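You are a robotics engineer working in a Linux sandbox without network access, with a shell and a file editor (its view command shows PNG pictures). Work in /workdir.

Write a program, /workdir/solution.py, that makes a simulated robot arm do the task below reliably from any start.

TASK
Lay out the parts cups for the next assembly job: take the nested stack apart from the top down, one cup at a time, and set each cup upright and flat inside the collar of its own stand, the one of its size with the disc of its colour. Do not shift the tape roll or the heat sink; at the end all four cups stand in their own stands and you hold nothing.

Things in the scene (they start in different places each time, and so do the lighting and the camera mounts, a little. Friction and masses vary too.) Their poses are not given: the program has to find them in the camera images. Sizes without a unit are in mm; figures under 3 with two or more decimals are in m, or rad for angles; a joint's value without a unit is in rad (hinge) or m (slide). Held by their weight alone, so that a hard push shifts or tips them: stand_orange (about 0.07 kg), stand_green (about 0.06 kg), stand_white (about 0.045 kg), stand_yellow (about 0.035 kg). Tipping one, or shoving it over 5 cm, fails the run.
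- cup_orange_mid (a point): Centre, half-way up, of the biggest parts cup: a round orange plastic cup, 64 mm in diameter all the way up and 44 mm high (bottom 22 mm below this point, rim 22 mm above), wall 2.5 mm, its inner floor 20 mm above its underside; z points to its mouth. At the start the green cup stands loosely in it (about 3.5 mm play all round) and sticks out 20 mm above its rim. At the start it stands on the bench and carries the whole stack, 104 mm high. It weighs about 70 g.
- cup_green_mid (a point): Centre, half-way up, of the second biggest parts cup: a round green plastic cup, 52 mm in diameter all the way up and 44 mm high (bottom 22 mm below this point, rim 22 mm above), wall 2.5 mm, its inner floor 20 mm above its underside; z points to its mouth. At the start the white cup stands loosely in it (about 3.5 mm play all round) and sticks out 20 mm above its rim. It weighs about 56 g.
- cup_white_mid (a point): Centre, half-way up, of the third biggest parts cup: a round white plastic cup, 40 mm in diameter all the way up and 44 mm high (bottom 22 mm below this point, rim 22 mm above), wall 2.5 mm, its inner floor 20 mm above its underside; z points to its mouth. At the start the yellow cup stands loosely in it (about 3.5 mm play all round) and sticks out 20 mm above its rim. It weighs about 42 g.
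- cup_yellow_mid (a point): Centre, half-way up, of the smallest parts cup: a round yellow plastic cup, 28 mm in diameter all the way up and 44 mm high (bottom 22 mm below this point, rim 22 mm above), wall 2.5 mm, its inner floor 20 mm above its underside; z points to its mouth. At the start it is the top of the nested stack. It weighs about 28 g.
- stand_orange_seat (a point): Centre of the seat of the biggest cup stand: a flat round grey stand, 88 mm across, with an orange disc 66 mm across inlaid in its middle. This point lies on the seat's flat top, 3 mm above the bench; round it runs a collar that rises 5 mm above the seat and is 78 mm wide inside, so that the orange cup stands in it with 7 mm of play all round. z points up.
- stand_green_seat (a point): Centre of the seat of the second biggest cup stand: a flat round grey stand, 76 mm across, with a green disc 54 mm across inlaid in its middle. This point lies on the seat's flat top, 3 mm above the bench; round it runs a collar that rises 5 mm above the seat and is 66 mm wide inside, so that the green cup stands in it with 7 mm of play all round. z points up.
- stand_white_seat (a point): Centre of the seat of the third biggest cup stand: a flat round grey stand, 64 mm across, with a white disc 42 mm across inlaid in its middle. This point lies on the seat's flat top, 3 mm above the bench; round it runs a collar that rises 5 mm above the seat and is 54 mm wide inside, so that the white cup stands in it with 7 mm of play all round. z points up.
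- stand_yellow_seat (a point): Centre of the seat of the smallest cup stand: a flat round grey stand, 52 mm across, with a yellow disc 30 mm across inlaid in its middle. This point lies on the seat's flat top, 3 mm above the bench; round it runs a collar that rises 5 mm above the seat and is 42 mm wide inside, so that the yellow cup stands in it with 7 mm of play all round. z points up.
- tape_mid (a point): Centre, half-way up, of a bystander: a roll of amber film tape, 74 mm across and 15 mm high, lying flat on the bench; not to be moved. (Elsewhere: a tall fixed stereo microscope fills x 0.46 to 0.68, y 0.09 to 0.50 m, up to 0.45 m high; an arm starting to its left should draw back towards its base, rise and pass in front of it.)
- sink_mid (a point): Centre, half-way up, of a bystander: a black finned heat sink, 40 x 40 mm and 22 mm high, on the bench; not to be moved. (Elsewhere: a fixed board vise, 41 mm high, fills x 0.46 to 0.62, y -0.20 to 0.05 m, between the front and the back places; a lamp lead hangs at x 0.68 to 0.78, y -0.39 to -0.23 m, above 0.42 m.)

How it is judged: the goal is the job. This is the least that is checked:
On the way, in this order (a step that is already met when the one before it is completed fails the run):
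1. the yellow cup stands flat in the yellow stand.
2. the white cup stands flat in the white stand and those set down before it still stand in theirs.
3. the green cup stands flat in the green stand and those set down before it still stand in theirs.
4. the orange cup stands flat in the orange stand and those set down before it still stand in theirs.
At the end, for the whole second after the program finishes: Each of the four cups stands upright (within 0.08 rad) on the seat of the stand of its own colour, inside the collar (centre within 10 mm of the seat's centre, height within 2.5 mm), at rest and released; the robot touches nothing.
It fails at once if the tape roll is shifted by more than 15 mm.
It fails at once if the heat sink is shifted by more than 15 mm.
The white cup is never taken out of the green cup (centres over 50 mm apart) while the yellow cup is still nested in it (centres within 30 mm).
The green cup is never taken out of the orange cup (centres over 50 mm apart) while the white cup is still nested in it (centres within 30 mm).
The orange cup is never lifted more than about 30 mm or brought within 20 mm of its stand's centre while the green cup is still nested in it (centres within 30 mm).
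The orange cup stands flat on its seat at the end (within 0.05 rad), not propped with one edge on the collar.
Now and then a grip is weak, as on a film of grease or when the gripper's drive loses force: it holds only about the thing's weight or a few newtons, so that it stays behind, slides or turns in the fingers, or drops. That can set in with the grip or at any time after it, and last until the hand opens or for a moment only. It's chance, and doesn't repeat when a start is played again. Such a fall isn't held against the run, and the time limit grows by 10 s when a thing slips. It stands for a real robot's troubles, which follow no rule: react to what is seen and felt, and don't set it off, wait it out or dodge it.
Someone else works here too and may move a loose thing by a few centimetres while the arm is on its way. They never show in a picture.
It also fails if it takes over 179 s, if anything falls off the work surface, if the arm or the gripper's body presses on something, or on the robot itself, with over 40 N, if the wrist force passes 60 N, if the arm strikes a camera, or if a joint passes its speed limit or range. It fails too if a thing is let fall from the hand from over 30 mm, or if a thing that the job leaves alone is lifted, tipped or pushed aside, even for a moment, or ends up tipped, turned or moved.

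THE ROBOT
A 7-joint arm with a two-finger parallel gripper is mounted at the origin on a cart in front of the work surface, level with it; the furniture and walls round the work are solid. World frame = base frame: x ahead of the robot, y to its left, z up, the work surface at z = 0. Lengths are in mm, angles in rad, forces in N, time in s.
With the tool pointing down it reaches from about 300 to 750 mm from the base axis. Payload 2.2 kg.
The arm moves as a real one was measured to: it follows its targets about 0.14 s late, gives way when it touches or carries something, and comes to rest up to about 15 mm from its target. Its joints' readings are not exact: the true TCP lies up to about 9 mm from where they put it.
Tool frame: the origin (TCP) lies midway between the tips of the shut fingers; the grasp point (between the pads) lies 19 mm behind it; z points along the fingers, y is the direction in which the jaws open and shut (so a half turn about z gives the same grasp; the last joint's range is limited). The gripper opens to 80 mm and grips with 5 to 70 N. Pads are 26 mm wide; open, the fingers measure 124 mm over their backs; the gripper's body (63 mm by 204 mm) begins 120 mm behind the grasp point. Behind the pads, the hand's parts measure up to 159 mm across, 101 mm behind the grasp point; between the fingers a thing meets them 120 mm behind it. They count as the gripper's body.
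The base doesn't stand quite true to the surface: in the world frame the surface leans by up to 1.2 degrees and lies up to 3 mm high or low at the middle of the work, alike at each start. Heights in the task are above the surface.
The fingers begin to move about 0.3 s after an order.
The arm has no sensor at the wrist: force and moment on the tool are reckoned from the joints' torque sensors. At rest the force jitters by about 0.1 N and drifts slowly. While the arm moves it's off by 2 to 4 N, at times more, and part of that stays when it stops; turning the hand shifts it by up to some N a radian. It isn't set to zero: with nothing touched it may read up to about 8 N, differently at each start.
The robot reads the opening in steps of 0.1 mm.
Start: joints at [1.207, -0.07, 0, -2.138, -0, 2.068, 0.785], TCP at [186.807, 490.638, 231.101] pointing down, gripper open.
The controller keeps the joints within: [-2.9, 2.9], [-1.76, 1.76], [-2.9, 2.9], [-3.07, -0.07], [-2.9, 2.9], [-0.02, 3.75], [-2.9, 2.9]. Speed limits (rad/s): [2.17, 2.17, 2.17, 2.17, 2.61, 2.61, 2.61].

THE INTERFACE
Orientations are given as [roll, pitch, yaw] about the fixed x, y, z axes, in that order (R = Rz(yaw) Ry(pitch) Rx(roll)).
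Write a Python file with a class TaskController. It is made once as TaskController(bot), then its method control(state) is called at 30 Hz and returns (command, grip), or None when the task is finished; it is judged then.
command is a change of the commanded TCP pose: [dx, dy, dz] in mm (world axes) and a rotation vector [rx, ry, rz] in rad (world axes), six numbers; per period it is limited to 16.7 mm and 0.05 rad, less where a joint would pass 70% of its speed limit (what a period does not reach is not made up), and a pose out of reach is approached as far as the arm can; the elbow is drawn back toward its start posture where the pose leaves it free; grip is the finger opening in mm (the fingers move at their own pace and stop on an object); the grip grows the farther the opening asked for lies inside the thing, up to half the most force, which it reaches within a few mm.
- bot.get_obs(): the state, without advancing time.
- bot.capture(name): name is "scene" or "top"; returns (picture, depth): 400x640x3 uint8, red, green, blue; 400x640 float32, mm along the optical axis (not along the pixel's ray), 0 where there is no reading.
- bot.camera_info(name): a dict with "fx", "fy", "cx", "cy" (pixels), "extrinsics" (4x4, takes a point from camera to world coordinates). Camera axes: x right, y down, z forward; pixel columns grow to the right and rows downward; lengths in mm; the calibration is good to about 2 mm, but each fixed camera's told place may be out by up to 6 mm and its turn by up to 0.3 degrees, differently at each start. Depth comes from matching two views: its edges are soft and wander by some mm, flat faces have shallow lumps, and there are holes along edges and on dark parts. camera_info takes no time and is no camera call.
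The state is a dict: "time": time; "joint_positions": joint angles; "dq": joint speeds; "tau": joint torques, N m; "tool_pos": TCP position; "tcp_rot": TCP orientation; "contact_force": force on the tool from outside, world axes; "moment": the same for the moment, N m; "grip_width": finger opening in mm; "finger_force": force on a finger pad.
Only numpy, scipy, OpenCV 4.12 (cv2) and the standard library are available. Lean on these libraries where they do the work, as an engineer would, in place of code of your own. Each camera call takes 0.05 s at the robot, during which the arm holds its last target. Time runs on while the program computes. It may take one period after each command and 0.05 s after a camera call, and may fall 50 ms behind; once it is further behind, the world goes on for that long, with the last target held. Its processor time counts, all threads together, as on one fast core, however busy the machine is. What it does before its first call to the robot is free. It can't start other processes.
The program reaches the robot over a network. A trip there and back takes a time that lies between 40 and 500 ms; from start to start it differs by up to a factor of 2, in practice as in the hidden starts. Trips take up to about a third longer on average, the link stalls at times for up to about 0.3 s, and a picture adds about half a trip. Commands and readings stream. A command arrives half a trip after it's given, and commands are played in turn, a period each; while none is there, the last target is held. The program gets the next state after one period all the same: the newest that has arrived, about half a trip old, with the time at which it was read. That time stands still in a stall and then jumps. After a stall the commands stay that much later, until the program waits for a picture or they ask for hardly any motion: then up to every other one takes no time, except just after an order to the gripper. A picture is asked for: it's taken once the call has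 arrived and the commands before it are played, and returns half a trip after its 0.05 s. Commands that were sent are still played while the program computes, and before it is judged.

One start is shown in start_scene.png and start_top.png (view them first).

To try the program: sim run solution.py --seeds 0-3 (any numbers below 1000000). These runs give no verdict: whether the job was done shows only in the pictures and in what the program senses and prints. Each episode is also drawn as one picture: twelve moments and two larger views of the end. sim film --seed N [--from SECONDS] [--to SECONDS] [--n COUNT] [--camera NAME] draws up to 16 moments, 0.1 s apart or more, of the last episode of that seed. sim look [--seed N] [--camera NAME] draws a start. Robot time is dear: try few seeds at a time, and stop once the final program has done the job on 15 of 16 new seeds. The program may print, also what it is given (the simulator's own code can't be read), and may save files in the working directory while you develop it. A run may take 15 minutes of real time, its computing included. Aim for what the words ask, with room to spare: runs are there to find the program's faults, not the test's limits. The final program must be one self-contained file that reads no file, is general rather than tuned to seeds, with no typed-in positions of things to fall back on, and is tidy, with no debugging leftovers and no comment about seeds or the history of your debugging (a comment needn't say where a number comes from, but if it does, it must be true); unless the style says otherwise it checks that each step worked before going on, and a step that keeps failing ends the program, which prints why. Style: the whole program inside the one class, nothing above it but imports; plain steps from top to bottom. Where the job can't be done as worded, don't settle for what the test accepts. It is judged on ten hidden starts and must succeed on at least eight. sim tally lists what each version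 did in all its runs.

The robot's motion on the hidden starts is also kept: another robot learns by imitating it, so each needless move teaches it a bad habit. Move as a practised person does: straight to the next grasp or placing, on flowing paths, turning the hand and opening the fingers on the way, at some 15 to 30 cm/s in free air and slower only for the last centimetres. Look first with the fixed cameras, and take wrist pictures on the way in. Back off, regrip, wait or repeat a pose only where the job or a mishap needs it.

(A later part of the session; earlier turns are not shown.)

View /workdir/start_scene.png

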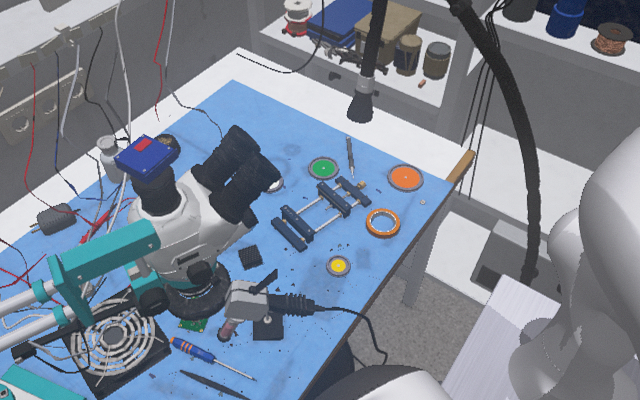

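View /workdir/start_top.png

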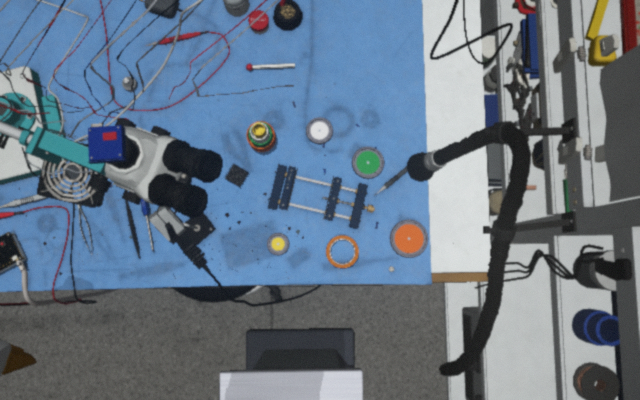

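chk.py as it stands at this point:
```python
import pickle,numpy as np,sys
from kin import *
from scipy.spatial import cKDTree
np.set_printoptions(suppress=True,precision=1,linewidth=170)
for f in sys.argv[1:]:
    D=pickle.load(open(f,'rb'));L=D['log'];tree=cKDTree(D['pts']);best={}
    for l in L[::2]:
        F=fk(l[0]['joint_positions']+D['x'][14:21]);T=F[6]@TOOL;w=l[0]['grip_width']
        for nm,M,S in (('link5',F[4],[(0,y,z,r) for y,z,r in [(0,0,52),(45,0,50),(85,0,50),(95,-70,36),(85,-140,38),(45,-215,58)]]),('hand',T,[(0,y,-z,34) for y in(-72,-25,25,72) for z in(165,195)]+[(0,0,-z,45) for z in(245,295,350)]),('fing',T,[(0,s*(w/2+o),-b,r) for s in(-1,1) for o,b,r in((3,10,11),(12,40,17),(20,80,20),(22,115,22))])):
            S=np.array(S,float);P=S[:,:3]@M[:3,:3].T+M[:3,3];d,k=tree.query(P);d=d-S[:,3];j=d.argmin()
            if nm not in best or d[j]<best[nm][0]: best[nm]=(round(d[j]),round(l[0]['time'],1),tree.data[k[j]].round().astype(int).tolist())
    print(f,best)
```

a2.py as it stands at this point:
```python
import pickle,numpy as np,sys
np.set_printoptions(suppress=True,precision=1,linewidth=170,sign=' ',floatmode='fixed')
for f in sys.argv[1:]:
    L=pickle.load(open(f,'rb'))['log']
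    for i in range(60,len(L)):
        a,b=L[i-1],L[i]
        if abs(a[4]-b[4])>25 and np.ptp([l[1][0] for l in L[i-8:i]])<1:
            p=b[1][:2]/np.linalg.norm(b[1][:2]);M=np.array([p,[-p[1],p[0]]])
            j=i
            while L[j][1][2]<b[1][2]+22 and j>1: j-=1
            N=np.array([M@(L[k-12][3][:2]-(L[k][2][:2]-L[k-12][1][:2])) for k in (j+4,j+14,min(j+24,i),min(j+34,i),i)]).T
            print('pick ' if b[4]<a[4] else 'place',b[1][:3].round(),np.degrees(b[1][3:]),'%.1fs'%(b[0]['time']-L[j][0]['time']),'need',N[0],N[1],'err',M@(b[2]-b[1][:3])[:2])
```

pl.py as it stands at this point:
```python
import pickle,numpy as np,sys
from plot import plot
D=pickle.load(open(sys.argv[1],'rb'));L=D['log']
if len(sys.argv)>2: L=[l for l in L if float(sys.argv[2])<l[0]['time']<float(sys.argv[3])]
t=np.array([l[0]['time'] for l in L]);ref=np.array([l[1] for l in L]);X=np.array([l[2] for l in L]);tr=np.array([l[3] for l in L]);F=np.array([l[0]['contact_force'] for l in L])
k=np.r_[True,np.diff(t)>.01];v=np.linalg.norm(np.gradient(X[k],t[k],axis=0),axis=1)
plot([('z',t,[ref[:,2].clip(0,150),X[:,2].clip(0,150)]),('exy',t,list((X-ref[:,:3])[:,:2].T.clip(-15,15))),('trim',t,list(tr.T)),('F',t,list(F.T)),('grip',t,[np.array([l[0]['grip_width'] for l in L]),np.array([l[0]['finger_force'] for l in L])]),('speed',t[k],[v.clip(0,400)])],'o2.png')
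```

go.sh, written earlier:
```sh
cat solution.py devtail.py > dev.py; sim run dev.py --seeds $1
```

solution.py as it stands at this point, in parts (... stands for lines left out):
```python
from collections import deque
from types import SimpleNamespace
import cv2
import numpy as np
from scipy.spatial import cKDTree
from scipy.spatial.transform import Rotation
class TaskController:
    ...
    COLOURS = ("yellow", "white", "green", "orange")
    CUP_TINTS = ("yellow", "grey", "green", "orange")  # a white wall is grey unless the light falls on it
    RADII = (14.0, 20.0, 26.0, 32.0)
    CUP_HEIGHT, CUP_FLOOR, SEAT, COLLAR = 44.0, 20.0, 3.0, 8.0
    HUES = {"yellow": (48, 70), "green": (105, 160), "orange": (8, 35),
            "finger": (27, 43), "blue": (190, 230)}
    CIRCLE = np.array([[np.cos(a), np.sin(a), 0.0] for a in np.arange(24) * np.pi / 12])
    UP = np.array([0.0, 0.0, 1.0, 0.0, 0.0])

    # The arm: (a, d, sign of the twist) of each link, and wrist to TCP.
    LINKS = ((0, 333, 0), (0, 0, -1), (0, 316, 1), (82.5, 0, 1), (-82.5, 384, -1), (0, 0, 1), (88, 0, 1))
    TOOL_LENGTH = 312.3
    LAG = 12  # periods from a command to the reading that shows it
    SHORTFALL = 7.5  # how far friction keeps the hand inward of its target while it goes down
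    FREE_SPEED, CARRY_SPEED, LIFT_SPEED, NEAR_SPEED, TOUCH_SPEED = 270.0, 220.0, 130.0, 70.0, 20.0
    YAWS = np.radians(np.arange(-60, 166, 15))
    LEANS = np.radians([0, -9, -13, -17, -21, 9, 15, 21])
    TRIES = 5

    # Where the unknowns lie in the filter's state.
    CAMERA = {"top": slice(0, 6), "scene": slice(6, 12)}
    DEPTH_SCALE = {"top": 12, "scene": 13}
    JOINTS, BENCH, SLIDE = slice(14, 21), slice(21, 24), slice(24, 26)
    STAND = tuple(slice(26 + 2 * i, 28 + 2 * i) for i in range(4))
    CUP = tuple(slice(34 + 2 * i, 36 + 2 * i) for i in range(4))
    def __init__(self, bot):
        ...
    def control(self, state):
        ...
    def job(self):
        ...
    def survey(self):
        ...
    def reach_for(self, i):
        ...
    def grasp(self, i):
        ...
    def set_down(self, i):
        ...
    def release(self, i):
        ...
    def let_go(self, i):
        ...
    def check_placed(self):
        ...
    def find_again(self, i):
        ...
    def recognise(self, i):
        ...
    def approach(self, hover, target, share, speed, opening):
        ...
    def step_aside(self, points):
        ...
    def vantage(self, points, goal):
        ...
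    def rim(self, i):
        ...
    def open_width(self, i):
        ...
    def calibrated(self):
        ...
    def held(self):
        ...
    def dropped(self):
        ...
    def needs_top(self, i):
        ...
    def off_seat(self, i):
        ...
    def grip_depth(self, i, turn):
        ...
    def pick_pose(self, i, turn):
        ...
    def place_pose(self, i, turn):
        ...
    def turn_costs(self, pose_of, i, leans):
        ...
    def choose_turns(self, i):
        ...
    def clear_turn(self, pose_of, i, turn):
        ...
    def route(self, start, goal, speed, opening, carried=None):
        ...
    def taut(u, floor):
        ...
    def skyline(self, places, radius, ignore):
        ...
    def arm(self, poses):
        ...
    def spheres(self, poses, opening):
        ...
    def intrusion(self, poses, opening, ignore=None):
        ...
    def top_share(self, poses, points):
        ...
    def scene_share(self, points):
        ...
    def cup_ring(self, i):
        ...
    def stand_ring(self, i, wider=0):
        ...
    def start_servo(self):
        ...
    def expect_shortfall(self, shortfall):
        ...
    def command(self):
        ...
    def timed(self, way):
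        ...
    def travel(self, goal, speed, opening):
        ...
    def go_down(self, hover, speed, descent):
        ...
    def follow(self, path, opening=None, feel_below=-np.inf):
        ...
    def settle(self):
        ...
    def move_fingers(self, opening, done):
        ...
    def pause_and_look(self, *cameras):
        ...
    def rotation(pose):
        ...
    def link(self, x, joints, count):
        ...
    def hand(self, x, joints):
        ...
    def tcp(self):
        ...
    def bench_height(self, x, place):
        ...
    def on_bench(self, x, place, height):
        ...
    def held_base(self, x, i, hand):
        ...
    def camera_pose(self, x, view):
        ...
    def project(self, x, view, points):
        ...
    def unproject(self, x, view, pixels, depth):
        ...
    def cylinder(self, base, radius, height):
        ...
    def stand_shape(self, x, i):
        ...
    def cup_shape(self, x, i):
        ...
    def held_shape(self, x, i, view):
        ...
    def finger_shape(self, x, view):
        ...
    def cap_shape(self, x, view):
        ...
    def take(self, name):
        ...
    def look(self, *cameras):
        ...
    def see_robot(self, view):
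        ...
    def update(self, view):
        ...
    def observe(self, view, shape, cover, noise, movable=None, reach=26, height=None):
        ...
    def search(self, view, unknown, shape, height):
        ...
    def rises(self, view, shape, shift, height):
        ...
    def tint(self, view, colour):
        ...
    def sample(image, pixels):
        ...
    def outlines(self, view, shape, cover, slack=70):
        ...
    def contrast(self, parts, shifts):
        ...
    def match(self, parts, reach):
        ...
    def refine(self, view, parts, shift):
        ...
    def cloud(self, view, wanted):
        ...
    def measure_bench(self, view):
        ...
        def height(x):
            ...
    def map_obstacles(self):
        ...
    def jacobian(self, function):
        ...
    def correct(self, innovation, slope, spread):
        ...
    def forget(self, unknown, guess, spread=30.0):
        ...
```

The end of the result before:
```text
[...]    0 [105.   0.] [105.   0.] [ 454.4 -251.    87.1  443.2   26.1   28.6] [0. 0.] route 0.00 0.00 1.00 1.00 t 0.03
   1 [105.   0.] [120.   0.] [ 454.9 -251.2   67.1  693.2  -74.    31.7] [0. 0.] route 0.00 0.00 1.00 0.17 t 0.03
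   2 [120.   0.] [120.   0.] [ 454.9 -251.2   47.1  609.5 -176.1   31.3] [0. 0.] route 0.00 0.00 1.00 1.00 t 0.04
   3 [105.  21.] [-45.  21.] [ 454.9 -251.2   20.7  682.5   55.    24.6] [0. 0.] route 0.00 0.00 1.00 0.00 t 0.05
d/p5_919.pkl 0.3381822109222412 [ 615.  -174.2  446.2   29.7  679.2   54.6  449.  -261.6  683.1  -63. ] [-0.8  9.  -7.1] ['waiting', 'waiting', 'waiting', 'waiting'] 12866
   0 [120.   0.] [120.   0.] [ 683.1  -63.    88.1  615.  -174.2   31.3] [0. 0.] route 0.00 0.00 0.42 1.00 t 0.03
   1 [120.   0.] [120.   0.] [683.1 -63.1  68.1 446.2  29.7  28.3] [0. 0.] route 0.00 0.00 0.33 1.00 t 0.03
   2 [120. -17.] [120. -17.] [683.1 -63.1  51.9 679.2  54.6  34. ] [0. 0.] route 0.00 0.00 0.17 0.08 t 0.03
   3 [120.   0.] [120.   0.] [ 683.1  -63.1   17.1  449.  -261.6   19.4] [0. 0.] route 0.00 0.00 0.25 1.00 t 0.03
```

```bash
cd /workdir; sed -i 's/np.arange(-60, 166, 15)/np.arange(-60, 151, 15)/' solution.py; mkdir -p old; mv r/* old/; sh go.sh 4-7; python3 chk.py r/*; python3 a2.py r/*
```

```text
seed 4: ran (47.13 s, 0.25 s of it while the program computed)
  peaks (forces smoothed over 0.04 s; joint_speed as a share of its limit): {'wrist_N': 6.58, 'joint_speed': 0.57}
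  printed:
    All four cups stand in their stands.
    r/20794_1641.pkl dq [ 3.2  2.6  1.4 -2.6 -3.1 -4.6 -0.7] bench [-1.3 12.1 -4.7] cpu>.1: [1.28, 0.24, 0.17, 0.18]
    5.2 reach_for [0] True tcp [ 449.5 -244.9  118.7] ref [ 454.3 -251.2  120.9] [105.   0.] w 56.0 0 wwww
    7.3 grasp [0] True tcp [ 458.7 -253.6   85.3] ref [ 456.2 -254.2   87.1] [105.   0.] w 24.4 35 hwww
    11.6 set_down [0] True tcp [446.3  25.6  25.1] ref [445.1  25.1  23.1] [105.   0.] w 24.4 35 hwww dz 0.2 dxy [1.1 0.4] slide [0. 0.]
    14.8 reach_for [1] True tcp [ 456.3 -254.7   97.1] ref [ 456.8 -256.4  101. ] [105.   0.] w 68.0 0 swww
    14.8    verdict 0 seated [0.6 1.1]
    16.9 grasp [1] True tcp [ 458.9 -255.9   66.6] ref [ 457.6 -255.9   66.9] [105.   0.] w 36.6 35 shww
    21.4 set_down [1] True tcp [695.4 -76.9  33.1] ref [696.2 -76.4  31.1] [120.   0.] w 36.5 35 shww dz 1.6 dxy [-0.8 -0.5] slide [0. 0.]
    24.9 reach_for [2] True tcp [ 460.2 -258.3   78.4] ref [ 458.3 -254.1   80.8] [120.   0.] w 80.0 0 ssww
    24.9    verdict 1 seated [1.9 0.5]
    27.1 grasp [2] True tcp [ 458.4 -254.    47.8] ref [ 457.8 -254.3   46.8] [120.   0.] w 48.8 35 sshw
    30.8 set_down [2] True tcp [ 611.  -178.5   33.1] ref [ 611.6 -178.    31.1] [120.   0.] w 48.8 35 sshw dz 1.2 dxy [-0.6 -0.4] slide [0. 0.]
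    33.5 reach_for [3] True tcp [ 459.3 -258.4   55.8] ref [ 458.8 -253.8   60.9] [120.  21.] w 80.0 0 sssw
    33.5    verdict 2 seated [-0.3  1. ]
    36.4 grasp [3] True tcp [ 459.5 -257.    19.6] ref [ 459.  -254.3   20.2] [120.  21.] w 61.2 34 sssh
    42.3 set_down [3] True tcp [685.4  57.8  26.6] ref [683.6  54.1  24.6] [-45.  21.] w 61.2 35 sssh dz 2.6 dxy [1.7 3.7] slide [0. 0.]
    45.8 step_aside [] None tcp [492.9   1.7 120.8] ref [490.   0. 125.] [-45.   0.] w 80.0 0 ssss
    45.8 check_placed [] None tcp [492.9   1.7 120.8] ref [490.   0. 125.] [-45.   0.] w 80.0 0 ssss
    45.8    verdict 3 seated [1.4 3.3]
seed 5: ran (47.62 s, 0.36 s of it while the program computed)
  peaks (forces smoothed over 0.04 s; joint_speed as a share of its limit): {'wrist_N': 7.78, 'joint_speed': 0.57}
  printed:
    All four cups stand in their stands.
    r/20790_1644.pkl dq [ 3.6  3.8  2.3  0.5  0.3 -3.2  0.2] bench [-0.8 10.5 -7.4] cpu>.1: [1.16, 0.25, 0.19, 0.17, 0.4, 0.15, 0.2]
    4.8 reach_for [0] True tcp [540.  -12.6 151.9] ref [543.7 -14.2 156.8] [109.   0.] w 56.0 0 wwww
    9.1 grasp [0] True tcp [681.4 -65.1  88.3] ref [681.8 -65.8  88.6] [120.   0.] w 24.8 35 hwww
    12.6 set_down [0] True tcp [ 614.6 -176.2   34.3] ref [ 613.8 -176.1   32.3] [120.   0.] w 22.5 35 hwww dz 2.8 dxy [ 0.8 -0.1] slide [0. 0.]
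    15.2 reach_for [1] True tcp [ 585.2 -177.8  120.4] ref [ 580. -180.  125.] [120.   0.] w 68.0 0 swww
    15.2    verdict 0 seated [1.  0.7]
    18.2 grasp [1] True tcp [681.8 -68.6  67.3] ref [680.  -68.1  68.5] [120.   0.] w 36.0 30 shww
    22.5 set_down [1] True tcp [445.9  27.9  25.8] ref [444.5  27.8  23.8] [120.   0.] w 35.2 35 shww dz -1.2 dxy [1.4 0.1] slide [0. 0.]
    25.2 reach_for [2] True tcp [577.7  30.8 122.1] ref [580.  30. 125.] [120.   0.] w 80.0 0 ssww
    25.2    verdict 1 seated [-1.6 -2.2]
    28.2 grasp [2] True tcp [687.2 -67.1  50.8] ref [684.7 -68.8  52.4] [120. -17.] w 47.9 28 sshw
    33.1 set_down [2] True tcp [676.8  52.8  33. ] ref [677.6  53.6  31. ] [120. -17.] w 46.9 35 sshw dz 0.3 dxy [-0.8 -0.8] slide [0. 0.]
    36.1 reach_for [3] True tcp [493.1 -27.1 120.4] ref [490. -30. 125.] [120.   0.] w 80.0 0 sssw
    36.1    verdict 2 seated [-1.4  0.7]
    39.5 grasp [3] True tcp [685.4 -68.6  17. ] ref [685.5 -67.   17.4] [120.   0.] w 60.1 35 sssh
    44.0 set_down [3] True tcp [ 448.8 -263.7   18.1] ref [ 448.  -263.4   16.1] [120.   0.] w 60.0 35 sssh dz -0.9 dxy [ 0.9 -0.3] slide [-0. -0.]
    46.1 check_placed [] None tcp [ 451.1 -264.    72.1] ref [ 448.  -263.4   76.1] [120.   0.] w 80.0 0 ssss
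    46.1    verdict 3 seated [0.7 0.2]
seed 6: ran (46.93 s, 0.28 s of it while the program computed)
  peaks (forces smoothed over 0.04 s; joint_speed as a share of its limit): {'wrist_N': 5.68, 'joint_speed': 0.57}
  printed:
    All four cups stand in their stands.
    r/20789_1642.pkl dq [ 5.3  2.9  2.7  0.5 -1.5 -3.9  0.1] bench [ 0.5 12.7 -4.7] cpu>.1: [1.09, 0.26, 0.15, 0.38, 0.18]
    4.5 reach_for [0] True tcp [435.5  26.  117.6] ref [440.   24.3 120.5] [120.   0.] w 56.0 0 wwww
    7.0 grasp [0] True tcp [439.4  22.1  86.3] ref [438.9  22.2  86.2] [120.   0.] w 24.5 35 hwww
    11.6 set_down [0] True tcp [695.9 -80.8  34.9] ref [695.9 -83.7  32.9] [120.   0.] w 24.5 35 hwww dz 1.7 dxy [0. 3.] slide [0. 0.]
    15.5 reach_for [1] True tcp [440.8  24.6  97.4] ref [440.1  24.3 100.3] [120.   0.] w 68.0 0 swww
    15.5    verdict 0 seated [0.3 2.4]
    17.7 grasp [1] True tcp [439.   23.7  67.5] ref [438.3  24.1  66. ] [120.   0.] w 36.7 32 shww
    21.9 set_down [1] True tcp [ 608.  -175.6   34.5] ref [ 608.2 -176.3   32.5] [120.   0.] w 36.6 35 shww dz 1.2 dxy [-0.2  0.7] slide [0. 0.]
    25.5 reach_for [2] True tcp [444.3  20.9  77.9] ref [440.2  23.1  80.2] [120. -17.] w 80.0 0 ssww
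    25.5    verdict 1 seated [-1.5 -3.7]
    27.7 grasp [2] True tcp [440.5  23.8  51.5] ref [440.3  23.8  50.4] [120. -17.] w 48.0 35 sshw
    32.1 set_down [2] True tcp [692.5  59.8  39.2] ref [692.6  58.8  37.2] [120. -17.] w 48.0 35 sshw dz 1.7 dxy [-0.1  1. ] slide [0. 0.]
    35.9 reach_for [3] True tcp [441.6  24.6  54.2] ref [440.   22.6  60.7] [120.   0.] w 80.0 0 sssw
    35.9    verdict 2 seated [-0.8  1.6]
    38.5 grasp [3] True tcp [441.8  23.7  14.8] ref [442.3  23.4  15.7] [120.   0.] w 61.8 35 sssh
    43.0 set_down [3] True tcp [ 442.7 -267.9   20.1] ref [ 442.1 -268.    18.1] [120.   0.] w 61.8 35 sssh dz 0.7 dxy [0.6 0.1] slide [0.1 0.1]
    45.4 check_placed [] None tcp [ 445.4 -269.2   74.3] ref [ 442.1 -268.    78.1] [120.   0.] w 80.0 0 ssss
    45.4    verdict 3 seated [1.3 0.6]
seed 7: ran (50.08 s, 0.24 s of it while the program computed)
  peaks (forces smoothed over 0.04 s; joint_speed as a share of its limit): {'wrist_N': 8.15, 'joint_speed': 0.6}
  printed:
    The orange cup met something above its seat.
    All four cups stand in their stands.
    r/20806_1643.pkl dq [ 5.6  0.5  1.9 -4.2  1.6 -0.4  0.1] bench [ 0.4 11.8 -4.9] cpu>.1: [1.13, 0.19, 0.16, 0.22, 0.19, 0.19]
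    4.1 reach_for [0] True tcp [486.3  24.3 163.4] ref [491.6  23.  169.3] [115.  -4.] w 56.0 0 wwww
    8.4 grasp [0] True tcp [678.6  64.2  90.9] ref [678.3  62.9  91. ] [135.  -9.] w 24.7 31 hwww
    11.7    !! scene 5 robot finger False [[1, 0, 27, 80]] [0. 0.]
    13.2 set_down [0] True tcp [ 460.7 -257.9   32.5] ref [ 458.7 -256.6   30.5] [135.  -9.] w 24.5 35 hwww dz 0.0 dxy [ 2.  -1.3] slide [0. 0.]
    16.0 reach_for [1] True tcp [573.2 -85.9  92. ] ref [576.3 -88.1  94.4] [135. -11.] w 68.0 0 swww
    16.0    verdict 0 seated [ 1.9 -2.7]
    18.9 grasp [1] True tcp [685.5  63.1  70.3] ref [683.6  64.5  71.9] [135. -13.] w 36.5 35 shww
    23.0 set_down [1] True tcp [ 611.4 -184.    34.2] ref [ 610.3 -185.3   32.2] [ 75. -13.] w 36.5 35 shww dz 0.5 dxy [1.1 1.2] slide [0. 0.]
    26.0 reach_for [2] True tcp [667.3 -89.6 119.9] ref [670. -90. 125.] [135. -17.] w 80.0 0 ssww
    26.0    verdict 1 seated [2.8 0. ]
    28.9 grasp [2] True tcp [682.3  65.2  51.2] ref [680.1  65.   52.9] [135. -17.] w 48.8 35 sshw
    32.3 set_down [2] True tcp [697.7 -76.   35.5] ref [697.4 -76.2  33.5] [135. -17.] w 48.8 35 sshw dz 0.7 dxy [0.3 0.2] slide [0. 0.]
    35.3 reach_for [3] True tcp [522.5 -58.7 122.4] ref [520. -60. 125.] [135.   0.] w 80.0 0 sssw
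    35.3    verdict 2 seated [0.7 0.1]
    38.5 grasp [3] True tcp [682.   63.7  20.9] ref [680.9  63.7  22.7] [135. -21.] w 61.8 35 sssh
    44.5 step_aside [] None tcp [340.5  92.2 120.6] ref [340.  90. 125.] [135.   0.] w 59.3 35 sssh
    46.6 set_down [3] True tcp [444.5  31.   28.9] ref [442.6  29.9  26.9] [135. -21.] w 59.3 35 sssh dz 6.9 dxy [1.9 1.1] slide [0.4 0.7]
    48.6 check_placed [] None tcp [445.5  32.2  81.7] ref [442.6  29.9  86.9] [135. -21.] w 80.0 0 ssss
    48.6    verdict 3 seated [2.6 0.4]
seed 4 drawn, picture: /workdir/pics/film_20_4.png
seed 5 drawn, picture: /workdir/pics/film_20_5.png
seed 6 drawn, picture: /workdir/pics/film_20_6.png
seed 7 drawn, picture: /workdir/pics/film_20_7.png
4 run
r/20789_1642.pkl {'link5': (26, 14.0, [545, 111, 354]), 'hand': (28, 44.8, [434, -341, 411]), 'fing': (28, 37.5, [516, 36, 14])}
r/20790_1644.pkl {'link5': (19, 25.2, [497, 157, 386]), 'hand': (28, 29.1, [740, -230, 420]), 'fing': (31, 13.5, [560, -169, 18])}
r/20794_1641.pkl {'link5': (21, 39.9, [559, 115, 363]), 'hand': (29, 44.0, [827, 12, 417]), 'fing': (21, 12.6, [501, 19, 19])}
r/20806_1643.pkl {'link5': (30, 46.5, [489, 134, 346]), 'hand': (14, 43.6, [473, 143, 334]), 'fing': (16, 32.8, [684, -100, 19])}
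pick  [ 439.0   22.0   86.0] [ 120.0    0.0] 1.2s need [ 5.7  4.0  1.2  0.2 -0.0] [-4.1 -3.8 -2.4 -1.3 -1.2] err [ 2.2 -1.7]
place [696.0 -84.0  33.0] [ 120.0    0.0] 1.3s need [ 13.3   5.2   6.9   6.8   6.8] [-0.8 -1.9 -3.5 -5.6 -6.3] err [-0.3  3.0]
pick  [ 438.0   24.0   66.0] [ 120.0    0.0] 0.9s need [ 4.0  1.8  2.1  1.9  1.9] [-3.8 -3.9 -4.0 -3.9 -3.9] err [ 0.9  0.1]
place [ 608.0 -176.0   33.0] [ 120.0    0.0] 1.2s need [  5.3   7.8   9.8  10.0   9.9] [-1.7 -2.7 -3.0 -3.3 -3.4] err [-0.4  0.6]
pick  [ 440.0   24.0   50.0] [120.0 -17.0] 1.0s need [ 1.0  2.5  1.9  2.2  2.2] [ 0.3 -0.4 -1.0 -1.1 -1.1] err [ 0.8  0.8]
place [ 693.0   59.0   37.0] [120.0 -17.0] 1.3s need [ 13.2   5.4   7.2   6.7   6.9] [-7.1 -6.2 -6.9 -7.7 -7.8] err [-0.0  1.0]
pick  [ 442.0   23.0   16.0] [ 120.0    0.0] 1.1s need [ 6.9  2.5  0.6  0.2  0.2] [-5.8 -4.2 -3.4 -3.8 -3.8] err [ 2.2 -0.1]
place [ 442.0 -268.0   18.0] [ 120.0    0.0] 1.3s need [ 8.0  9.1  9.1  9.1  8.7] [-3.8 -4.5 -4.5 -4.8 -4.9] err [ 0.4  0.4]
pick  [682.0 -66.0  89.0] [ 120.0    0.0] 2.2s need [ 4.5  6.1  2.5  0.2 -5.6] [-2.4 -6.7 -6.6 -6.0 -5.5] err [ 2.7 -0.1]
place [ 614.0 -176.0   32.0] [ 120.0    0.0] 1.1s need [ 1.5  7.5  7.0  6.7  6.6] [-5.3 -6.3 -6.5 -6.4 -6.5] err [ 0.8  0.1]
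pick  [680.0 -68.0  68.0] [ 120.0    0.0] 0.8s need [ 6.6  8.5  6.2  6.2  6.2] [-9.3 -7.1 -7.1 -7.1 -7.1] err [ 1.1  0.0]
place [ 444.0   28.0   24.0] [ 120.0    0.0] 1.4s need [ 2.2  4.3  3.2  2.7  1.9] [-0.5 -1.3 -1.4 -1.5 -1.4] err [ 1.4 -0.0]
pick  [685.0 -69.0  52.0] [120.0 -17.0] 0.8s need [ 7.0  7.6  5.1  5.1  5.1] [-0.7 -5.1 -5.2 -5.2 -5.2] err [ 1.7  1.8]
place [ 678.0   54.0   31.0] [120.0 -17.0] 1.3s need [ 10.5   7.1   8.9   9.3   9.5] [-1.2 -0.8  0.1  0.2  0.5] err [-0.9 -0.8]
pick  [685.0 -67.0  17.0] [ 120.0    0.0] 0.9s need [ 6.8  8.8  9.3  9.7  9.7] [ -9.6 -10.9 -10.4  -9.5  -9.5] err [-1.1 -1.2]
place [ 448.0 -263.0   16.0] [ 120.0    0.0] 1.3s need [ 5.1  8.0  7.8  7.5  6.9] [-2.9 -3.3 -3.1 -3.3 -3.3] err [ 0.9  0.2]
pick  [ 456.0 -254.0   87.0] [ 105.0    0.0] 0.8s need [ 7.7  8.4  7.4  7.4  7.4] [-4.0 -3.5 -2.7 -2.7 -2.7] err [ 1.0 -0.9]
place [ 445.0   25.0   23.0] [ 105.0    0.0] 1.3s need [  9.2  10.4  10.8  10.5   9.6] [-2.6 -1.7 -1.8 -1.9 -2.1] err [ 1.1  0.3]
pick  [ 458.0 -256.0   67.0] [ 105.0    0.0] 0.8s need [ 7.2  9.3  8.2  8.2  8.2] [-2.3 -2.2 -2.0 -2.0 -2.0] err [ 1.2 -0.2]
place [696.0 -76.0  31.0] [ 120.0    0.0] 1.2s need [ 10.5   8.1   9.6  10.2  10.3] [-9.0 -6.3 -5.5 -5.0 -5.0] err [-0.7 -0.6]
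pick  [ 458.0 -254.0   47.0] [ 120.0    0.0] 0.9s need [ 3.9  3.9  4.5  4.6  4.6] [-0.1 -1.5 -1.2 -1.2 -1.2] err [ 0.1  0.2]
place [ 612.0 -178.0   31.0] [ 120.0    0.0] 1.2s need [  6.4  10.0  11.0  11.4  11.4] [-6.0 -5.9 -5.5 -5.1 -5.1] err [-0.5 -0.6]
pick  [ 459.0 -254.0   20.0] [ 120.0   21.0] 1.6s need [  6.2   6.4  10.1  11.7  12.1] [-1.0 -2.3 -3.7 -2.7 -1.4] err [-1.6 -2.0]
place [ 684.0   54.0   25.0] [-45.0  21.0] 1.2s need [ 15.9  11.9  11.1   9.5   9.3] [ 4.3 -1.4 -3.0 -5.6 -6.1] err [ 2.0  3.6]
pick  [ 678.0   63.0   91.0] [135.0  -9.0] 2.0s need [ 5.0  6.2  2.3 -0.2 -4.0] [-4.1 -7.0 -6.3 -6.1 -5.7] err [ 2.0 -0.0]
place [ 459.0 -257.0   31.0] [135.0  -9.0] 1.3s need [ 2.9  5.0  2.8  2.1  1.2] [-7.5 -8.5 -8.4 -8.3 -8.3] err [ 2.4 -0.1]
pick  [ 684.0   64.0   72.0] [135.0 -13.0] 0.7s need [ 5.0  7.2  4.4  4.4  4.4] [-6.8 -4.7 -4.4 -4.4 -4.4] err [ 1.6 -1.1]
place [ 610.0 -185.0   32.0] [ 75.0 -13.0] 1.2s need [ 6.7  9.2  9.0  8.5  8.5] [-5.0 -6.2 -7.4 -8.1 -8.4] err [ 0.7  1.5]
pick  [ 680.0   65.0   53.0] [135.0 -17.0] 0.7s need [ 7.3  6.3  6.0  6.0  6.0] [-5.6 -2.2 -2.4 -2.4 -2.4] err [ 1.8 -1.1]
place [697.0 -76.0  34.0] [135.0 -17.0] 1.2s need [ 4.2  7.5  6.3  6.9  6.5] [-3.4 -3.3 -3.4 -3.6 -3.6] err [ 0.2  0.2]
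pick  [ 681.0   64.0   23.0] [135.0 -21.0] 0.7s need [ 6.4  6.3  6.5  6.5  6.5] [ 0.2 -0.1 -0.4 -0.4 -0.4] err [ 0.8 -0.2]
place [ 443.0   30.0   27.0] [135.0 -21.0] 1.2s need [ 3.3  5.6  7.3  5.0  5.0] [ 2.6  1.2 -2.7 -2.1 -2.3] err [ 2.0  1.0]
```

```bash
cd /workdir; python3 pl.py r/20806_1643.pkl 37 50; cat > sh.py <<'E'
import pickle,numpy as np,sys,cv2
D=pickle.load(open(sys.argv[1],'rb'));T=[]
for k,(n,im,d,I,st) in enumerate(D['shots']):
    if not float(sys.argv[2])<st['time']<float(sys.argv[3]): continue
    p=st['tool_pos'] if len(sys.argv)<5 else eval(sys.argv[4]);W=120 if len(sys.argv)<6 else int(sys.argv[5])
    X=np.linalg.inv(I['extrinsics'])@np.r_[p,1];c=X[:2]/X[2]*I['fx']+[I['cx'],I['cy']]
    o=cv2.resize(cv2.getRectSubPix(im,(W,W),tuple(c.round()))[...,::-1],(380,380),interpolation=cv2.INTER_CUBIC);cv2.putText(o,'%d %s %.1f'%(k,n,st['time']),(2,15),0,.6,(0,0,255),2);T.append(o)
while len(T)%5: T.append(T[0]*0)
cv2.imwrite('o.png',np.vstack([np.hstack(T[i:i+5]) for i in range(0,len(T),5)]))
E
python3 sh.py r/20806_1643.pkl 39 50
```

View /workdir/o.png

View /workdir/o2.png

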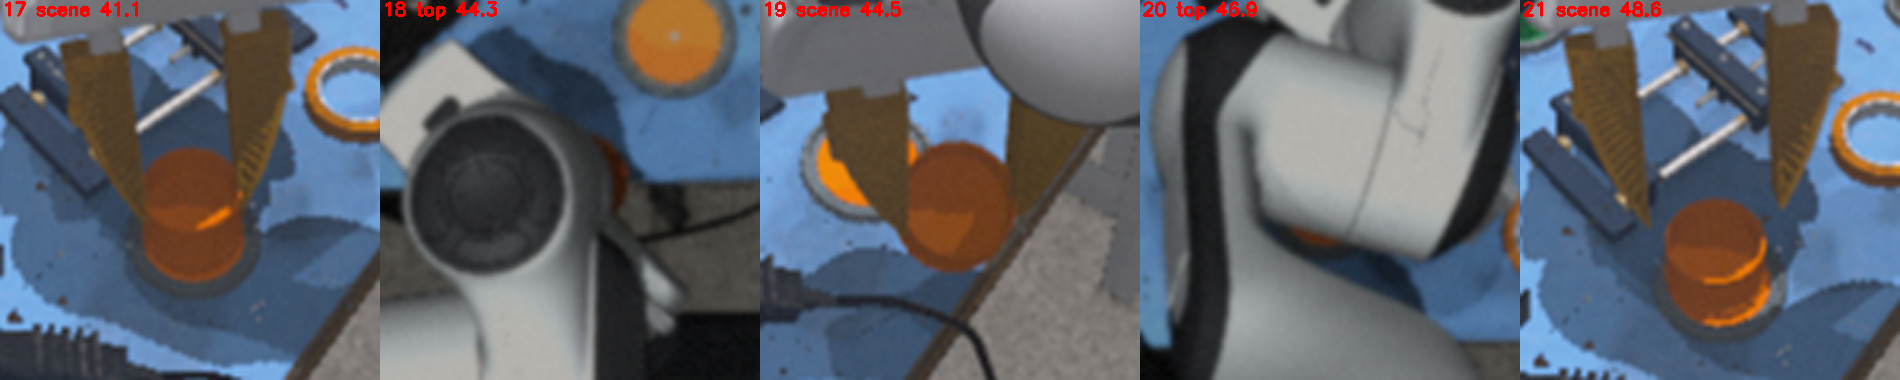

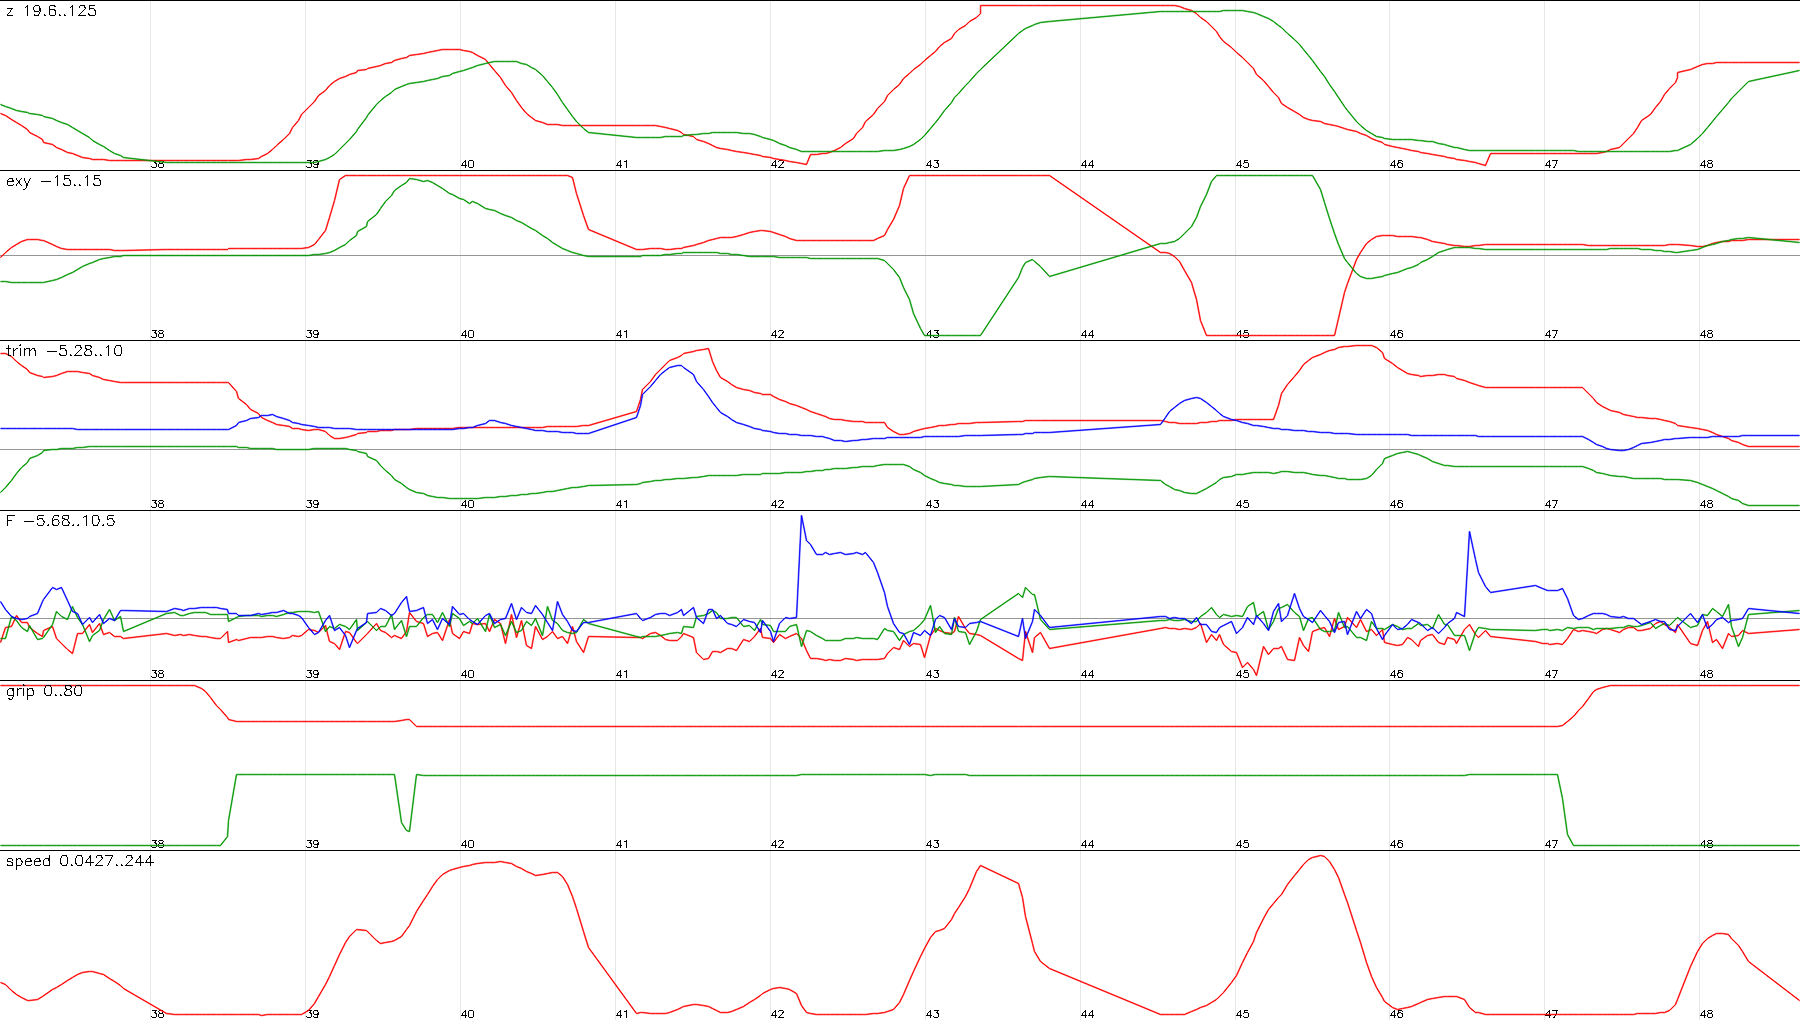

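```bash
cd /workdir; cat > dips.py <<'E'
import pickle,numpy as np,sys
for f in sys.argv[1:]:
    L=pickle.load(open(f,'rb'))['log'];on=False;seg=[]
    for a,b in zip(L,L[1:]):
        if b[4]<a[4]-20 and b[4]<50: on=True;seg=[]
        if on and b[4]>a[4]:
            on=False;S=np.array(seg);k=np.flatnonzero(S[:,1]>30)
            if not len(k): print(f,'never',S[0,0],S[-6:].round(1).tolist());continue
            S=S[k[0]+3:]
            if len(S) and (S[:,1].min()<30 or np.ptp(S[:,2])>.8):
                j=np.flatnonzero((S[:,1]<30)|(abs(S[:,2]-S[0,2])>.8))[0];print(f,'t0 %.1f'%S[0,0],S[max(j-1,0):j+7].round(1).tolist())
        if on: seg.append((b[0]['time'],b[0]['finger_force'],b[0]['grip_width']))
E
python3 dips.py old/20* r/*
```

```text
old/20181_1409.pkl t0 8.7 [[8.7, 35.0, 24.5], [8.8, 30.3, 22.7], [8.8, 23.8, 23.0], [8.9, 21.6, 23.3], [8.9, 21.3, 23.4], [8.9, 21.1, 23.4], [8.9, 21.1, 23.4], [9.0, 21.1, 23.4]]
old/20181_1409.pkl t0 36.4 [[36.9, 35.0, 59.9], [36.9, 26.1, 60.2], [36.9, 8.8, 61.5], [37.0, 32.9, 60.2], [37.0, 35.1, 59.8], [37.0, 35.1, 59.8], [37.1, 35.1, 59.8], [37.1, 35.1, 59.8]]
old/20191_1406.pkl t0 30.1 [[30.2, 35.0, 48.9], [30.2, 19.2, 48.1], [30.2, 16.7, 48.5], [30.3, 16.2, 48.6], [30.3, 16.0, 48.6], [30.3, 16.0, 48.6], [30.4, 16.0, 48.6], [30.4, 16.0, 48.6]]
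old/20206_1405.pkl t0 44.1 [[46.7, 35.0, 61.8], [46.7, 14.5, 61.7], [46.8, 6.6, 62.7], [46.8, 27.1, 60.9], [46.8, 35.0, 60.0], [46.9, 35.0, 60.0], [46.9, 35.0, 60.0], [46.9, 35.0, 60.0]]
r/20790_1644.pkl t0 9.2 [[10.5, 35.0, 24.8], [10.6, 14.5, 24.4], [10.6, 4.4, 26.4], [10.6, 2.7, 26.9], [10.6, 35.3, 23.2], [10.7, 35.0, 22.5], [10.7, 35.0, 22.5], [10.8, 35.0, 22.5]]
r/20806_1643.pkl t0 38.6 [[39.6, 35.0, 61.8], [39.6, 11.3, 62.1], [39.6, 7.5, 62.7], [39.7, 6.9, 62.6], [39.7, 35.0, 59.4], [39.8, 35.0, 59.3], [39.8, 35.0, 59.3], [39.8, 35.0, 59.3]]
```

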